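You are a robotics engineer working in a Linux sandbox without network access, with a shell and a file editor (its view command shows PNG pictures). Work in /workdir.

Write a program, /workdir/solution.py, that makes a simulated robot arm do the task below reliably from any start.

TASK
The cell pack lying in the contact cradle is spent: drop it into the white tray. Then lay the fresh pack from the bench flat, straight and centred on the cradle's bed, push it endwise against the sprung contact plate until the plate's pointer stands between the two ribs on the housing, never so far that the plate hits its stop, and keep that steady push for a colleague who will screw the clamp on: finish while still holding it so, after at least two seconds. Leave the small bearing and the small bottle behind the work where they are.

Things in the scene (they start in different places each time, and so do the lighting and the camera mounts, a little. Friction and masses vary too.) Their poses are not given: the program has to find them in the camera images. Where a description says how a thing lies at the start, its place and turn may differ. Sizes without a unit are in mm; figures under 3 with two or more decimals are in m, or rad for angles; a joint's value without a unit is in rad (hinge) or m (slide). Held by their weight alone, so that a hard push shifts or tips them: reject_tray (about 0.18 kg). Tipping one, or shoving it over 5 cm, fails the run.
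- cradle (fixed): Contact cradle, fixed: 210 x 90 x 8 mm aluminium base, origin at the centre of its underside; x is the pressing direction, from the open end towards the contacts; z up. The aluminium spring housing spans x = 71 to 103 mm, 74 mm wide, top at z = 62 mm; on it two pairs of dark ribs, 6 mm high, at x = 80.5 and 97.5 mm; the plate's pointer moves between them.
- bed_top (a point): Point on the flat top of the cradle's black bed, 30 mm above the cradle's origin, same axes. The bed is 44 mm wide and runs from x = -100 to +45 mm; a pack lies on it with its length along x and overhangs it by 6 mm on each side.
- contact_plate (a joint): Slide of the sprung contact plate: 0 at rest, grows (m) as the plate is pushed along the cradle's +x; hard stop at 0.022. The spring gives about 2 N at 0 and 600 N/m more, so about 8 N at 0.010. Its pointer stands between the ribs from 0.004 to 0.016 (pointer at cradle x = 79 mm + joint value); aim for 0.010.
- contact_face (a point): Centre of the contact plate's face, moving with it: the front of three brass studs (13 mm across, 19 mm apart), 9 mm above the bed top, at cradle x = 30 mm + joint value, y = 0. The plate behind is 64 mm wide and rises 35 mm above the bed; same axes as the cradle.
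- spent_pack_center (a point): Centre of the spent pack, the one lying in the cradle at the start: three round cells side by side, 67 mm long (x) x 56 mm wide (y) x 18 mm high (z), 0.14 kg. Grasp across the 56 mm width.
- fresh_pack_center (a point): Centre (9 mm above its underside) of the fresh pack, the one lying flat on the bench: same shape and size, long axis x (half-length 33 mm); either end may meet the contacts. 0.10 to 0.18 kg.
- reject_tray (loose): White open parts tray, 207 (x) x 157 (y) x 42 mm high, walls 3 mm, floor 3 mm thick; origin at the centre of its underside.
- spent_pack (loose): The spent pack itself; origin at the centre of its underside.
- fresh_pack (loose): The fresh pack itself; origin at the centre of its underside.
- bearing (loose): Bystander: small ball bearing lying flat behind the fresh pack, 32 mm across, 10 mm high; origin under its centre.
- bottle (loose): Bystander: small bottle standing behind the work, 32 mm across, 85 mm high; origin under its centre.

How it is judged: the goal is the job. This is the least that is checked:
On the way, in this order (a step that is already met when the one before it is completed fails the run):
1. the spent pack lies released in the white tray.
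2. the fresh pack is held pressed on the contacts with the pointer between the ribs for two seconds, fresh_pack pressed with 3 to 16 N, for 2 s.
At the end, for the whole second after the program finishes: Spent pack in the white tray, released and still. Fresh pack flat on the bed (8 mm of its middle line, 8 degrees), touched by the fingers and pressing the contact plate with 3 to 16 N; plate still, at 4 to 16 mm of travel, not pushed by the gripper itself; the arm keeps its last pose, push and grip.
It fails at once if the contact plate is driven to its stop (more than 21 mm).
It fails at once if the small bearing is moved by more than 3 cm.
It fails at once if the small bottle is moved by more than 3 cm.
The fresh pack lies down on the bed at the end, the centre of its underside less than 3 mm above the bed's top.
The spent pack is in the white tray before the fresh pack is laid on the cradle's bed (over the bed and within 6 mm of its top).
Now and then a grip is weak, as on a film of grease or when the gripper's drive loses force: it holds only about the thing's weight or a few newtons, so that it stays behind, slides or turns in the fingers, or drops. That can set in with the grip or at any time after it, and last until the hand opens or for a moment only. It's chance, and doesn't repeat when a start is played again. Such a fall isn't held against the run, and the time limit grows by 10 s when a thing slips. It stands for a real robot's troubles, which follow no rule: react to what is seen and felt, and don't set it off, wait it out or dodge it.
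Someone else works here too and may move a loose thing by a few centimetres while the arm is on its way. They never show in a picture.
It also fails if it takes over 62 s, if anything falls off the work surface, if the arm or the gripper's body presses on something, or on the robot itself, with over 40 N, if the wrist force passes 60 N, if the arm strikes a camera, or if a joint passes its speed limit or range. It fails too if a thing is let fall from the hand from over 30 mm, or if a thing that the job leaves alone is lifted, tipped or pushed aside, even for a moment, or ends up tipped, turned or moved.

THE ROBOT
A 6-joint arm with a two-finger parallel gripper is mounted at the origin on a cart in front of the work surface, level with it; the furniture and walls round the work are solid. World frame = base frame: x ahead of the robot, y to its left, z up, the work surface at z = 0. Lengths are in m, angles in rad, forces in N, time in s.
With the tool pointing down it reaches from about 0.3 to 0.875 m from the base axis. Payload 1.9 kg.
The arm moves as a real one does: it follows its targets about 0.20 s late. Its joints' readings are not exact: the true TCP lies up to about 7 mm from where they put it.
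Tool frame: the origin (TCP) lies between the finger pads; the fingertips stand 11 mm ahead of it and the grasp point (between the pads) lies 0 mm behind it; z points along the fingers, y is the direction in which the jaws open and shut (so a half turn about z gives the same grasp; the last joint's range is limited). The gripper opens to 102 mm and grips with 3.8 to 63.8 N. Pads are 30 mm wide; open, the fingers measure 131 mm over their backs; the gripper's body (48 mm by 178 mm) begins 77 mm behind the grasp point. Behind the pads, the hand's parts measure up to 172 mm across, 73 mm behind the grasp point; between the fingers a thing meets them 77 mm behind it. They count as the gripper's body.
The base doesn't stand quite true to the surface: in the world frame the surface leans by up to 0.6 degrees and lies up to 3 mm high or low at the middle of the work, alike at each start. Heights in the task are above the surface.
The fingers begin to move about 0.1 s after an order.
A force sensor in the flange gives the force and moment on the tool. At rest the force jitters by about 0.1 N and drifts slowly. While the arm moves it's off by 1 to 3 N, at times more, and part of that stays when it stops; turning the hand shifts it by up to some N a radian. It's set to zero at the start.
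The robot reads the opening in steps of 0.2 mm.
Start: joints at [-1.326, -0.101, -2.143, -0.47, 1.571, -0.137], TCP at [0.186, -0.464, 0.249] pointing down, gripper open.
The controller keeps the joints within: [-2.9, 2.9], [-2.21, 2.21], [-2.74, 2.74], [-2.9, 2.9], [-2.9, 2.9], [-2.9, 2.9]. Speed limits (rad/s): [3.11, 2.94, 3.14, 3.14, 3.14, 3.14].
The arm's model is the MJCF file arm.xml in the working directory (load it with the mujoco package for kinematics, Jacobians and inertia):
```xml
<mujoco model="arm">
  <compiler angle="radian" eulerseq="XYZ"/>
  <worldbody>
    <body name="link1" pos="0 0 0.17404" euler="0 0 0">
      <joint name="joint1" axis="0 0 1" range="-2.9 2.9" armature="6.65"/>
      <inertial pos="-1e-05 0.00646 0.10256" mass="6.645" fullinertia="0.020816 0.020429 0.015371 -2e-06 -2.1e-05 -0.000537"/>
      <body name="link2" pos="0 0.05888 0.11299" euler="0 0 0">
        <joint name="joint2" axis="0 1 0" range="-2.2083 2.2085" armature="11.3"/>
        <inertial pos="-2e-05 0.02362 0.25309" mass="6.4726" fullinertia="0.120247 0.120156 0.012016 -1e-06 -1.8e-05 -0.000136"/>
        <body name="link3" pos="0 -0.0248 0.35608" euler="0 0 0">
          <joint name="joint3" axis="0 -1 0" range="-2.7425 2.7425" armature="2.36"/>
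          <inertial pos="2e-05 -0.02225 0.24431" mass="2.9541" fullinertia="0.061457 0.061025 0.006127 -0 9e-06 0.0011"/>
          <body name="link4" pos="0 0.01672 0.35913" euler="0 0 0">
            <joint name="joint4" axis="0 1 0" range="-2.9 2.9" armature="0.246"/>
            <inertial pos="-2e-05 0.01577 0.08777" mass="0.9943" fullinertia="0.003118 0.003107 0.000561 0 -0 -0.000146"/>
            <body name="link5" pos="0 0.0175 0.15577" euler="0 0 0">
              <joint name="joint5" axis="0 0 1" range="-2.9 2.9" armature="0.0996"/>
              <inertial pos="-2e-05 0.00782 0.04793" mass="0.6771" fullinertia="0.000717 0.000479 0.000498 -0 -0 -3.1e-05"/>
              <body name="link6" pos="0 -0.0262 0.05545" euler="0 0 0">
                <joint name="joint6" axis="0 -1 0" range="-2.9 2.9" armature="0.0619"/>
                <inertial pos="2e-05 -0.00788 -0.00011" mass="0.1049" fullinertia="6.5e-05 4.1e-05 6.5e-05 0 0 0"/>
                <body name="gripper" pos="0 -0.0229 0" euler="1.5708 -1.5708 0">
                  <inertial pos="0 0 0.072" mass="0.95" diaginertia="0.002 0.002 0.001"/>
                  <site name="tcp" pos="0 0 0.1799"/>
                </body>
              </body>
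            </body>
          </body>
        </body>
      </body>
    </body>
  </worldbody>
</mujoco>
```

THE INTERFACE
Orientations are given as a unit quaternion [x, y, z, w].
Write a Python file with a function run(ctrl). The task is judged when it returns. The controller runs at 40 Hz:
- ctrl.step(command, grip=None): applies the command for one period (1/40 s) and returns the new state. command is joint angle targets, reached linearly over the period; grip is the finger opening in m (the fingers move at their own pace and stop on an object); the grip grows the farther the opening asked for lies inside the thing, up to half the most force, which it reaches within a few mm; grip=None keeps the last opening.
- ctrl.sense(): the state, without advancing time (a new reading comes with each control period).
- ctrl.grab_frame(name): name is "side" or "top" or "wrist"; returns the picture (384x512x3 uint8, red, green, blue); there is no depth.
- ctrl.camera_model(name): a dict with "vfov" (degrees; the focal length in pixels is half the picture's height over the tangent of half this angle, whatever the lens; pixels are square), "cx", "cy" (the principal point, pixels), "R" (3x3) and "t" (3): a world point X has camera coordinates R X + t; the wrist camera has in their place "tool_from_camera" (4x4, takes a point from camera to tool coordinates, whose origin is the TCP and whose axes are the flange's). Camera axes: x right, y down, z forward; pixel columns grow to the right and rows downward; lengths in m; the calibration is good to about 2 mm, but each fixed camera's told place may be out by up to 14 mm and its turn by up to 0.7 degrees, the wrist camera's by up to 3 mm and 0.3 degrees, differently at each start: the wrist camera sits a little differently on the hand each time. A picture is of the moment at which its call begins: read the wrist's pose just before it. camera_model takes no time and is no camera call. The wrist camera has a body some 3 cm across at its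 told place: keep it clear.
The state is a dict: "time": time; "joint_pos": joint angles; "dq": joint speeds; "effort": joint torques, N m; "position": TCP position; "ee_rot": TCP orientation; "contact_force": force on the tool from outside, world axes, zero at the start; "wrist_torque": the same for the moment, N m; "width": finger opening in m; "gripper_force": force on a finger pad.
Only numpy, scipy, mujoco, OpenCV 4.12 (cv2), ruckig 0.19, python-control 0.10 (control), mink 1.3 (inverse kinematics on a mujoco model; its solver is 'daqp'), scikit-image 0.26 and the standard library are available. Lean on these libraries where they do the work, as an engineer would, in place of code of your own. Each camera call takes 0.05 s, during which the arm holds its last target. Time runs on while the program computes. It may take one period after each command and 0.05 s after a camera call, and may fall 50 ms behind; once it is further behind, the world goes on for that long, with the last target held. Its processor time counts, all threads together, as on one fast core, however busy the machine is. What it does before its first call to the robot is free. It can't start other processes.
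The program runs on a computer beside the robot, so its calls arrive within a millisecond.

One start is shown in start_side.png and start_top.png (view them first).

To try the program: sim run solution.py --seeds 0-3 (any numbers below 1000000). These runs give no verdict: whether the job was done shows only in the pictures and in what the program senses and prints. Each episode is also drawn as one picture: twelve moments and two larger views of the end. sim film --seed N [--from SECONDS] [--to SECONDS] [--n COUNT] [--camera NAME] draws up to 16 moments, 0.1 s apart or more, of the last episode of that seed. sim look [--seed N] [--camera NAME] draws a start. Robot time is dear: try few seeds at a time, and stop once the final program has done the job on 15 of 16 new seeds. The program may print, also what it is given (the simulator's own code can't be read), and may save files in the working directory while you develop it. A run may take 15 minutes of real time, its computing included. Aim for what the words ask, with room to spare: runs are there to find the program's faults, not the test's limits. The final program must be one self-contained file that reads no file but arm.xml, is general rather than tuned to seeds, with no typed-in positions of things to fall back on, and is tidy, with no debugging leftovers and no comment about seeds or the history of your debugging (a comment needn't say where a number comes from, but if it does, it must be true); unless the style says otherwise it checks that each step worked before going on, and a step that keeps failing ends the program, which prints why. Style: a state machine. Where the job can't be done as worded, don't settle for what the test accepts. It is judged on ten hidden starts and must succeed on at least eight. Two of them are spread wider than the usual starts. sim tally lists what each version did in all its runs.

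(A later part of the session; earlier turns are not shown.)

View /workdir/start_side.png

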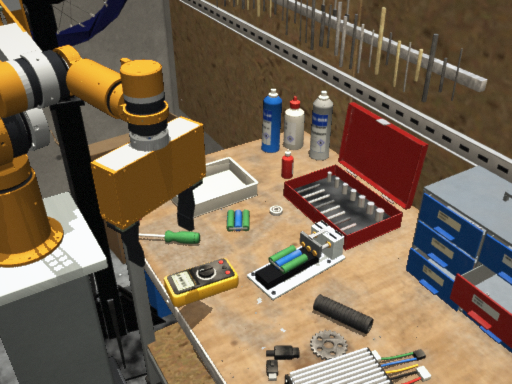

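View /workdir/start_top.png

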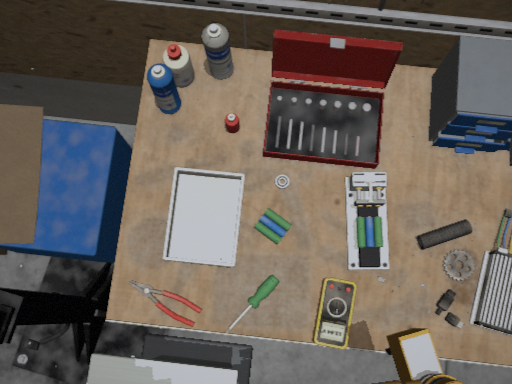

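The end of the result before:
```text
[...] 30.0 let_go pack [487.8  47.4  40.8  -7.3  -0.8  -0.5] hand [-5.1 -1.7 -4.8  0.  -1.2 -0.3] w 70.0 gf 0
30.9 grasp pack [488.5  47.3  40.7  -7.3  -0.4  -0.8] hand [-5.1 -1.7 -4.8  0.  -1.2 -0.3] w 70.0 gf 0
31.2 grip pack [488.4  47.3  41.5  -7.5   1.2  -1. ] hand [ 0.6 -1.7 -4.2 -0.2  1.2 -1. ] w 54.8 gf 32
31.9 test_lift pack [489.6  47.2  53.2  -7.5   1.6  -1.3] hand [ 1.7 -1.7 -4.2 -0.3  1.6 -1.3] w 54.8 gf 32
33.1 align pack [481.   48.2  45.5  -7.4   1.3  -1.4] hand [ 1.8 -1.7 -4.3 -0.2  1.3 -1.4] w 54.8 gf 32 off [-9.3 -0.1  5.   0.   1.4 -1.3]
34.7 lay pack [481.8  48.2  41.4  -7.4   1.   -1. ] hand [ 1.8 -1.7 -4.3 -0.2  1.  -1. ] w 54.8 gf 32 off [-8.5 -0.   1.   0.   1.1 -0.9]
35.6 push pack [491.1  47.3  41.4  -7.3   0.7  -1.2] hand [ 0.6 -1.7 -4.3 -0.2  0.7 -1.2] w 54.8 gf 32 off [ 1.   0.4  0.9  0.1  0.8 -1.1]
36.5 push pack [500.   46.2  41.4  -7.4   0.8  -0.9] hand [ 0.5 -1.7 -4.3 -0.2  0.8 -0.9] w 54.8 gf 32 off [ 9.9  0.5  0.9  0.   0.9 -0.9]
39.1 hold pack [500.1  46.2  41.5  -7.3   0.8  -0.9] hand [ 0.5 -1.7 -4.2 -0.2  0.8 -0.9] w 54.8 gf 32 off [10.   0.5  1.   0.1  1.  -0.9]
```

```bash
cd /workdir; cat > dev/tr.py <<'E'
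import sys,pickle,glob
import numpy as np
np.set_printoptions(precision=2,suppress=True,linewidth=200)
fs=sorted(glob.glob('dev/rec/r_*'))
fr,log,ev=pickle.load(open(fs[int(sys.argv[1])],'rb'))
for n,t,g,s in log[::int(sys.argv[4])]:
    if float(sys.argv[2])<=s['time']<=float(sys.argv[3]): print(n,f"{s['time']:.2f}",t[:3]*1e3,s['position']*1e3-t[:3]*1e3,s['contact_force'],s['wrist_torque'],round(s['width']*1e3,1),round(s['gripper_force'],1))
E
python dev/tr.py -3 26.2 29.2 2; python dev/tr.py -1 27.8 29.6 2
```

View /workdir/pics/film_8_0.png

```text
lay 26.22 [459.17   4.13  47.26] [-0.21  0.03  0.99] [-6.95 -2.97 -1.42] [-0.09  0.22  0.05] 54.8 31.9
lay 26.27 [459.17   4.13  46.96] [-0.17  0.01  1.04] [-7.71 -3.24  1.33] [-0.05  0.36  0.07] 54.8 31.9
lay 26.32 [459.17   4.13  46.66] [ 0.04 -0.    1.28] [-8.75 -3.15  4.78] [0.07 0.59 0.09] 54.8 31.9
lay 26.37 [459.17   4.13  47.94] [ 0.29 -0.03 -0.03] [-9.54 -3.26  7.58] [0.15 0.78 0.1 ] 54.8 31.9
lay 26.42 [459.17   4.13  47.94] [ 0.44 -0.05 -0.03] [-9.4  -2.91  7.06] [0.16 0.76 0.1 ] 54.8 31.9
lay 26.47 [459.17   4.13  47.94] [ 0.47 -0.05 -0.01] [-9.09 -2.8   6.45] [0.14 0.71 0.09] 54.8 31.9
lay 26.52 [459.17   4.13  47.94] [ 0.45 -0.05 -0.01] [-9.32 -2.57  5.57] [0.15 0.67 0.09] 54.8 31.9
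lay 26.57 [459.17   4.13  47.94] [ 0.47 -0.06  0.02] [-8.16 -2.86  2.69] [0.09 0.44 0.08] 54.8 31.9
lay 26.62 [459.17   4.13  47.94] [ 0.45 -0.06  0.03] [-6.36 -2.93  1.64] [0.03 0.07 0.05] 54.8 31.9
lay 26.72 [459.17   4.13  47.94] [ 0.34 -0.06  0.04] [-5.96 -3.35  1.41] [-0.07 -0.01  0.04] 54.8 31.9
lay 26.77 [459.17   4.13  47.94] [ 0.25 -0.04  0.04] [-5.86 -3.66  1.08] [-0.07  0.    0.05] 54.8 31.9
lay 26.82 [459.17   4.13  47.94] [ 0.2  -0.03  0.03] [-5.9  -3.57  1.32] [-0.07 -0.    0.04] 54.8 31.9
lay 26.87 [459.17   4.13  47.94] [ 0.17 -0.03  0.04] [-6.32 -3.61  1.03] [-0.07  0.    0.04] 54.8 31.9
push 26.92 [459.18   4.13  47.94] [ 0.13 -0.02  0.04] [-5.98 -3.51  1.02] [-0.08 -0.    0.04] 54.8 31.9
push 26.97 [459.34   4.14  47.94] [-0.05 -0.03  0.04] [-6.14 -3.36  1.14] [-0.07  0.01  0.04] 54.8 31.9
push 27.02 [459.93   4.18  47.94] [-0.65 -0.07  0.04] [-5.72 -3.69  1.61] [-0.07 -0.02  0.04] 54.8 31.9
push 27.07 [460.91   4.25  47.94] [-1.61 -0.13  0.02] [-7.45 -3.72  2.28] [-0.07  0.32  0.06] 54.8 31.9
push 27.12 [462.01   4.32  47.94] [-2.58 -0.19  0.03] [-7.84 -3.46  1.59] [-0.09  0.42  0.08] 54.8 31.9
push 27.17 [463.11   4.4   47.94] [-3.28 -0.2   0.1 ] [-7.44 -3.33 -0.2 ] [-0.08  0.29  0.05] 54.8 31.9
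push 27.22 [464.21   4.47  47.94] [-3.71 -0.2   0.16] [-7.18 -2.91 -1.21] [-0.08  0.25  0.07] 54.8 31.9
push 27.27 [465.3    4.54  47.94] [-3.9  -0.22  0.17] [-6.6  -2.88 -1.26] [-0.08  0.23  0.07] 54.8 31.9
push 27.32 [466.4    4.62  47.94] [-3.98 -0.23  0.14] [-6.75 -2.71 -1.42] [-0.09  0.25  0.06] 54.8 31.9
push 27.37 [467.5    4.69  47.94] [-4.   -0.23  0.1 ] [-7.26 -3.22 -0.74] [-0.08  0.3   0.06] 54.8 31.9
push 27.42 [468.6    4.76  47.94] [-4.   -0.26  0.08] [-7.41 -2.88  0.48] [-0.06  0.29  0.06] 54.8 31.9
push 27.47 [469.68   4.84  47.94] [-3.99 -0.27  0.07] [-7.85 -2.63  0.82] [-0.06  0.31  0.07] 54.8 31.9
push 27.52 [470.59   4.9   47.94] [-3.82 -0.26  0.06] [-7.24 -2.31  0.8 ] [-0.06  0.32  0.07] 54.8 31.9
push 27.57 [471.05   4.93  47.94] [-3.19 -0.23  0.07] [-7.65 -2.87  0.7 ] [-0.06  0.32  0.07] 54.8 31.9
push 27.62 [471.15   4.93  47.94] [-2.36 -0.18  0.02] [-11.38  -2.62   3.66] [-0.04  1.02  0.03] 54.8 31.9
push 27.67 [471.15   4.93  47.94] [-1.64 -0.12 -0.01] [-11.81  -3.12   4.32] [-0.07  1.09  0.03] 54.8 31.9
push 27.72 [471.15   4.93  47.94] [-1.11 -0.08 -0.01] [-11.83  -3.03   4.68] [-0.07  1.18  0.03] 54.8 31.9
push 27.77 [471.15   4.93  47.94] [-0.75 -0.06 -0.  ] [-12.04  -3.08   5.3 ] [-0.06  1.24  0.03] 54.8 31.9
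push 27.87 [471.2    4.94  47.94] [-0.46 -0.04 -0.  ] [-12.78  -3.52   5.38] [-0.05  1.29  0.02] 54.8 31.9
push 27.92 [471.54   4.96  47.94] [-0.74 -0.05 -0.02] [-12.66  -3.3    5.47] [-0.05  1.3   0.04] 54.8 31.9
push 27.97 [472.37   5.02  47.94] [-1.47 -0.09 -0.01] [-13.14  -3.44   5.14] [-0.05  1.32  0.03] 54.8 31.9
push 28.02 [473.43   5.09  47.94] [-2.37 -0.16 -0.02] [-13.    -2.9    5.35] [-0.04  1.35  0.03] 54.8 31.9
push 28.07 [474.53   5.16  47.94] [-3.1  -0.2  -0.02] [-12.94  -3.3    5.71] [-0.03  1.39  0.03] 54.8 31.9
push 28.12 [475.63   5.23  47.94] [-3.61 -0.24 -0.02] [-13.84  -2.95   6.3 ] [-0.02  1.49  0.04] 54.8 31.9
push 28.17 [476.73   5.31  47.94] [-3.95 -0.26 -0.03] [-13.64  -2.52   6.71] [-0.02  1.62  0.03] 54.8 31.9
push 28.22 [477.82   5.38  47.94] [-4.16 -0.27 -0.04] [-15.31  -2.72   7.44] [-0.02  1.76  0.03] 54.8 31.9
push 28.27 [478.92   5.46  47.94] [-4.31 -0.29 -0.04] [-16.07  -2.91   8.04] [0.01 1.93 0.04] 54.8 31.9
push 28.32 [479.98   5.53  47.94] [-4.38 -0.29 -0.05] [-16.54  -2.68   9.46] [0.02 2.08 0.03] 54.8 31.9
push 28.37 [480.75   5.58  47.94] [-4.15 -0.27 -0.06] [-17.19  -2.95  10.81] [0.03 2.25 0.03] 54.8 31.9
push 28.42 [481.06   5.6   47.94] [-3.46 -0.21 -0.07] [-18.36  -2.94  11.85] [0.04 2.41 0.03] 54.8 31.9
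push 28.47 [481.09   5.6   47.94] [-2.6  -0.16 -0.08] [-18.34  -3.13  11.85] [0.05 2.56 0.02] 54.8 31.9
push 28.52 [481.09   5.6   47.94] [-1.87 -0.12 -0.07] [-19.17  -3.81  12.81] [0.04 2.68 0.03] 54.8 31.9
push 28.57 [481.09   5.6   47.94] [-1.4  -0.08 -0.08] [-19.07  -3.6   13.17] [0.03 2.75 0.02] 54.8 31.9
push 28.62 [481.09   5.6   47.94] [-1.09 -0.05 -0.08] [-19.38  -3.04  13.26] [0.05 2.8  0.04] 54.8 31.9
hold 28.72 [481.09   5.6   47.94] [-0.81 -0.04 -0.09] [-19.33  -2.84  13.58] [0.05 2.84 0.03] 54.8 31.9
hold 28.77 [481.09   5.6   47.94] [-0.74 -0.04 -0.08] [-19.6   -3.04  13.44] [0.06 2.84 0.03] 54.8 31.9
hold 28.82 [481.09   5.6   47.94] [-0.71 -0.03 -0.09] [-19.47  -3.04  13.27] [0.05 2.85 0.03] 54.8 31.9
hold 28.92 [481.09   5.6   47.94] [-0.7  -0.02 -0.1 ] [-20.15  -3.14  13.78] [0.04 2.91 0.03] 54.8 31.9
hold 28.97 [481.09   5.6   47.94] [-0.68 -0.03 -0.09] [-19.91  -2.78  13.83] [0.06 2.97 0.03] 54.8 31.9
hold 29.02 [481.09   5.6   47.94] [-0.67 -0.02 -0.09] [-20.19  -2.71  14.57] [0.05 3.01 0.04] 54.8 31.9
hold 29.12 [481.09   5.6   47.94] [-0.67 -0.03 -0.09] [-20.13  -2.86  13.94] [0.06 2.99 0.03] 54.8 31.9
hold 29.17 [481.09   5.6   47.94] [-0.66 -0.03 -0.09] [-20.41  -2.99  13.93] [0.06 3.   0.03] 54.8 31.9
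lay 27.80 [482.23  49.92  45.39] [-0.08  0.04  1.15] [-0.52  0.97  1.43] [0.02 0.15 0.  ] 54.9 26.4
lay 27.85 [482.23  49.92  46.45] [ 0.03  0.02 -0.08] [-1.05  0.89  2.98] [-0.01  0.15  0.01] 54.9 26.4
lay 27.90 [482.23  49.92  46.45] [ 0.08  0.   -0.25] [0.2  0.84 3.02] [-0.05 -0.06  0.  ] 54.9 26.4
lay 27.95 [482.23  49.92  46.45] [ 0.06  0.02 -0.31] [-0.35  1.13  2.43] [-0.04 -0.01  0.01] 54.9 26.4
lay 28.00 [482.23  49.92  46.45] [ 0.05  0.01 -0.32] [0.01 1.17 2.12] [-0.05 -0.01  0.01] 54.9 26.4
lay 28.05 [482.23  49.92  46.45] [ 0.04  0.02 -0.32] [-0.46  1.09  1.95] [-0.04 -0.02  0.01] 54.9 26.4
lay 28.10 [482.23  49.92  46.45] [ 0.04  0.01 -0.3 ] [0.6  1.03 1.58] [-0.03 -0.16 -0.  ] 54.9 26.4
lay 28.15 [482.23  49.92  46.45] [ 0.    0.02 -0.3 ] [0.57 1.2  0.83] [-0.01 -0.15  0.01] 54.9 26.4
lay 28.25 [482.23  49.92  46.45] [-0.14  0.02 -0.3 ] [0.47 0.74 0.01] [-0.   -0.11 -0.01] 54.9 26.4
lay 28.30 [482.23  49.92  46.45] [-0.17  0.03 -0.29] [ 0.08  1.23 -0.1 ] [ 0.   -0.08 -0.  ] 54.9 26.4
lay 28.35 [482.23  49.92  46.45] [-0.22  0.03 -0.29] [ 0.19  1.01 -0.23] [-0.   -0.07 -0.01] 54.9 26.4
lay 28.40 [482.23  49.92  46.45] [-0.22  0.03 -0.28] [ 0.13  1.46 -0.93] [-0.   -0.06 -0.01] 54.9 26.4
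push 28.45 [482.28  49.92  46.45] [-0.3   0.04 -0.28] [-0.16  1.48 -0.7 ] [-0.   -0.03 -0.01] 54.9 26.4
push 28.50 [482.63  49.87  46.45] [-0.65  0.09 -0.27] [-0.02  1.21 -0.59] [-0.   -0.03 -0.01] 54.9 26.4
push 28.55 [483.44  49.76  46.45] [-1.46  0.18 -0.27] [-0.3   1.11 -0.54] [ 0.01  0.01 -0.01] 54.9 26.4
push 28.60 [484.5   49.63  46.45] [-2.4   0.32 -0.23] [-0.19  1.21 -1.28] [-0.01  0.01  0.  ] 54.9 26.4
push 28.65 [485.59  49.48  46.45] [-3.02  0.45 -0.01] [ 0.37  0.89 -1.34] [ 0.    0.02 -0.  ] 54.9 26.4
push 28.70 [486.68  49.34  46.45] [-3.26  0.55  0.35] [ 0.38  0.55 -1.15] [ 0.  0. -0.] 54.9 26.4
push 28.75 [487.78  49.2   46.45] [-3.38  0.66  0.57] [ 0.05  1.58 -1.49] [ 0.   -0.01 -0.01] 54.9 26.4
push 28.80 [488.87  49.06  46.45] [-3.52  0.76  0.58] [ 0.17  0.97 -1.03] [ 0.   -0.   -0.02] 54.9 26.4
push 28.85 [489.96  48.92  46.45] [-3.68  0.87  0.46] [-0.04  1.56 -0.96] [-0.   -0.01 -0.01] 54.9 26.4
push 28.90 [491.05  48.78  46.45] [-3.86  0.91  0.27] [-0.76  1.66 -1.53] [ 0.01 -0.01 -0.01] 54.9 26.4
push 28.95 [492.14  48.63  46.45] [-3.97  0.89  0.13] [-0.55  1.28 -1.56] [ 0.   -0.01 -0.01] 54.9 26.4
push 29.00 [493.17  48.5   46.45] [-3.97  0.81  0.05] [-0.26  1.19 -1.62] [ 0.   -0.01 -0.01] 54.9 26.4
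push 29.05 [493.87  48.41  46.45] [-3.6   0.68  0.02] [-0.09  0.76 -1.46] [ 0.   -0.01 -0.01] 54.9 26.4
push 29.10 [494.11  48.38  46.45] [-2.95  0.53 -0.1 ] [-1.88  1.03 -0.28] [ 0.08  0.41 -0.04] 54.9 26.4
push 29.15 [494.13  48.38  46.45] [-2.11  0.42 -0.12] [-2.01  2.11  0.33] [ 0.23  0.36 -0.02] 54.9 26.4
push 29.20 [494.13  48.38  46.45] [-1.4   0.33 -0.11] [-2.44  1.73  0.44] [ 0.22  0.36 -0.03] 54.9 26.4
push 29.25 [494.13  48.38  46.45] [-0.93  0.26 -0.11] [-2.5   2.12 -0.06] [ 0.25  0.35 -0.03] 54.9 26.4
back_off 29.35 [494.12  48.38  46.45] [-0.44  0.18 -0.08] [-2.69  2.52 -0.17] [ 0.25  0.36 -0.04] 54.9 26.4
back_off 29.40 [493.97  48.4   46.45] [-0.18  0.11 -0.07] [-2.54  2.59 -0.44] [ 0.24  0.35 -0.03] 54.9 26.4
back_off 29.45 [493.6   48.44  46.45] [ 0.25  0.04 -0.05] [-2.3   2.37 -0.5 ] [ 0.22  0.34 -0.03] 54.9 26.4
back_off 29.50 [493.31  48.48  46.45] [ 0.55 -0.01 -0.05] [-2.51  2.4  -0.47] [ 0.23  0.35 -0.03] 54.9 26.4
back_off 29.55 [493.25  48.49  46.45] [ 0.61 -0.02 -0.05] [-2.57  2.35 -0.4 ] [ 0.23  0.36 -0.03] 54.9 26.4
let_go 29.60 [493.25  48.49  46.45] [ 0.62 -0.02 -0.05] [-3.07  2.16 -0.27] [ 0.23  0.35 -0.03] 54.9 26.4
```

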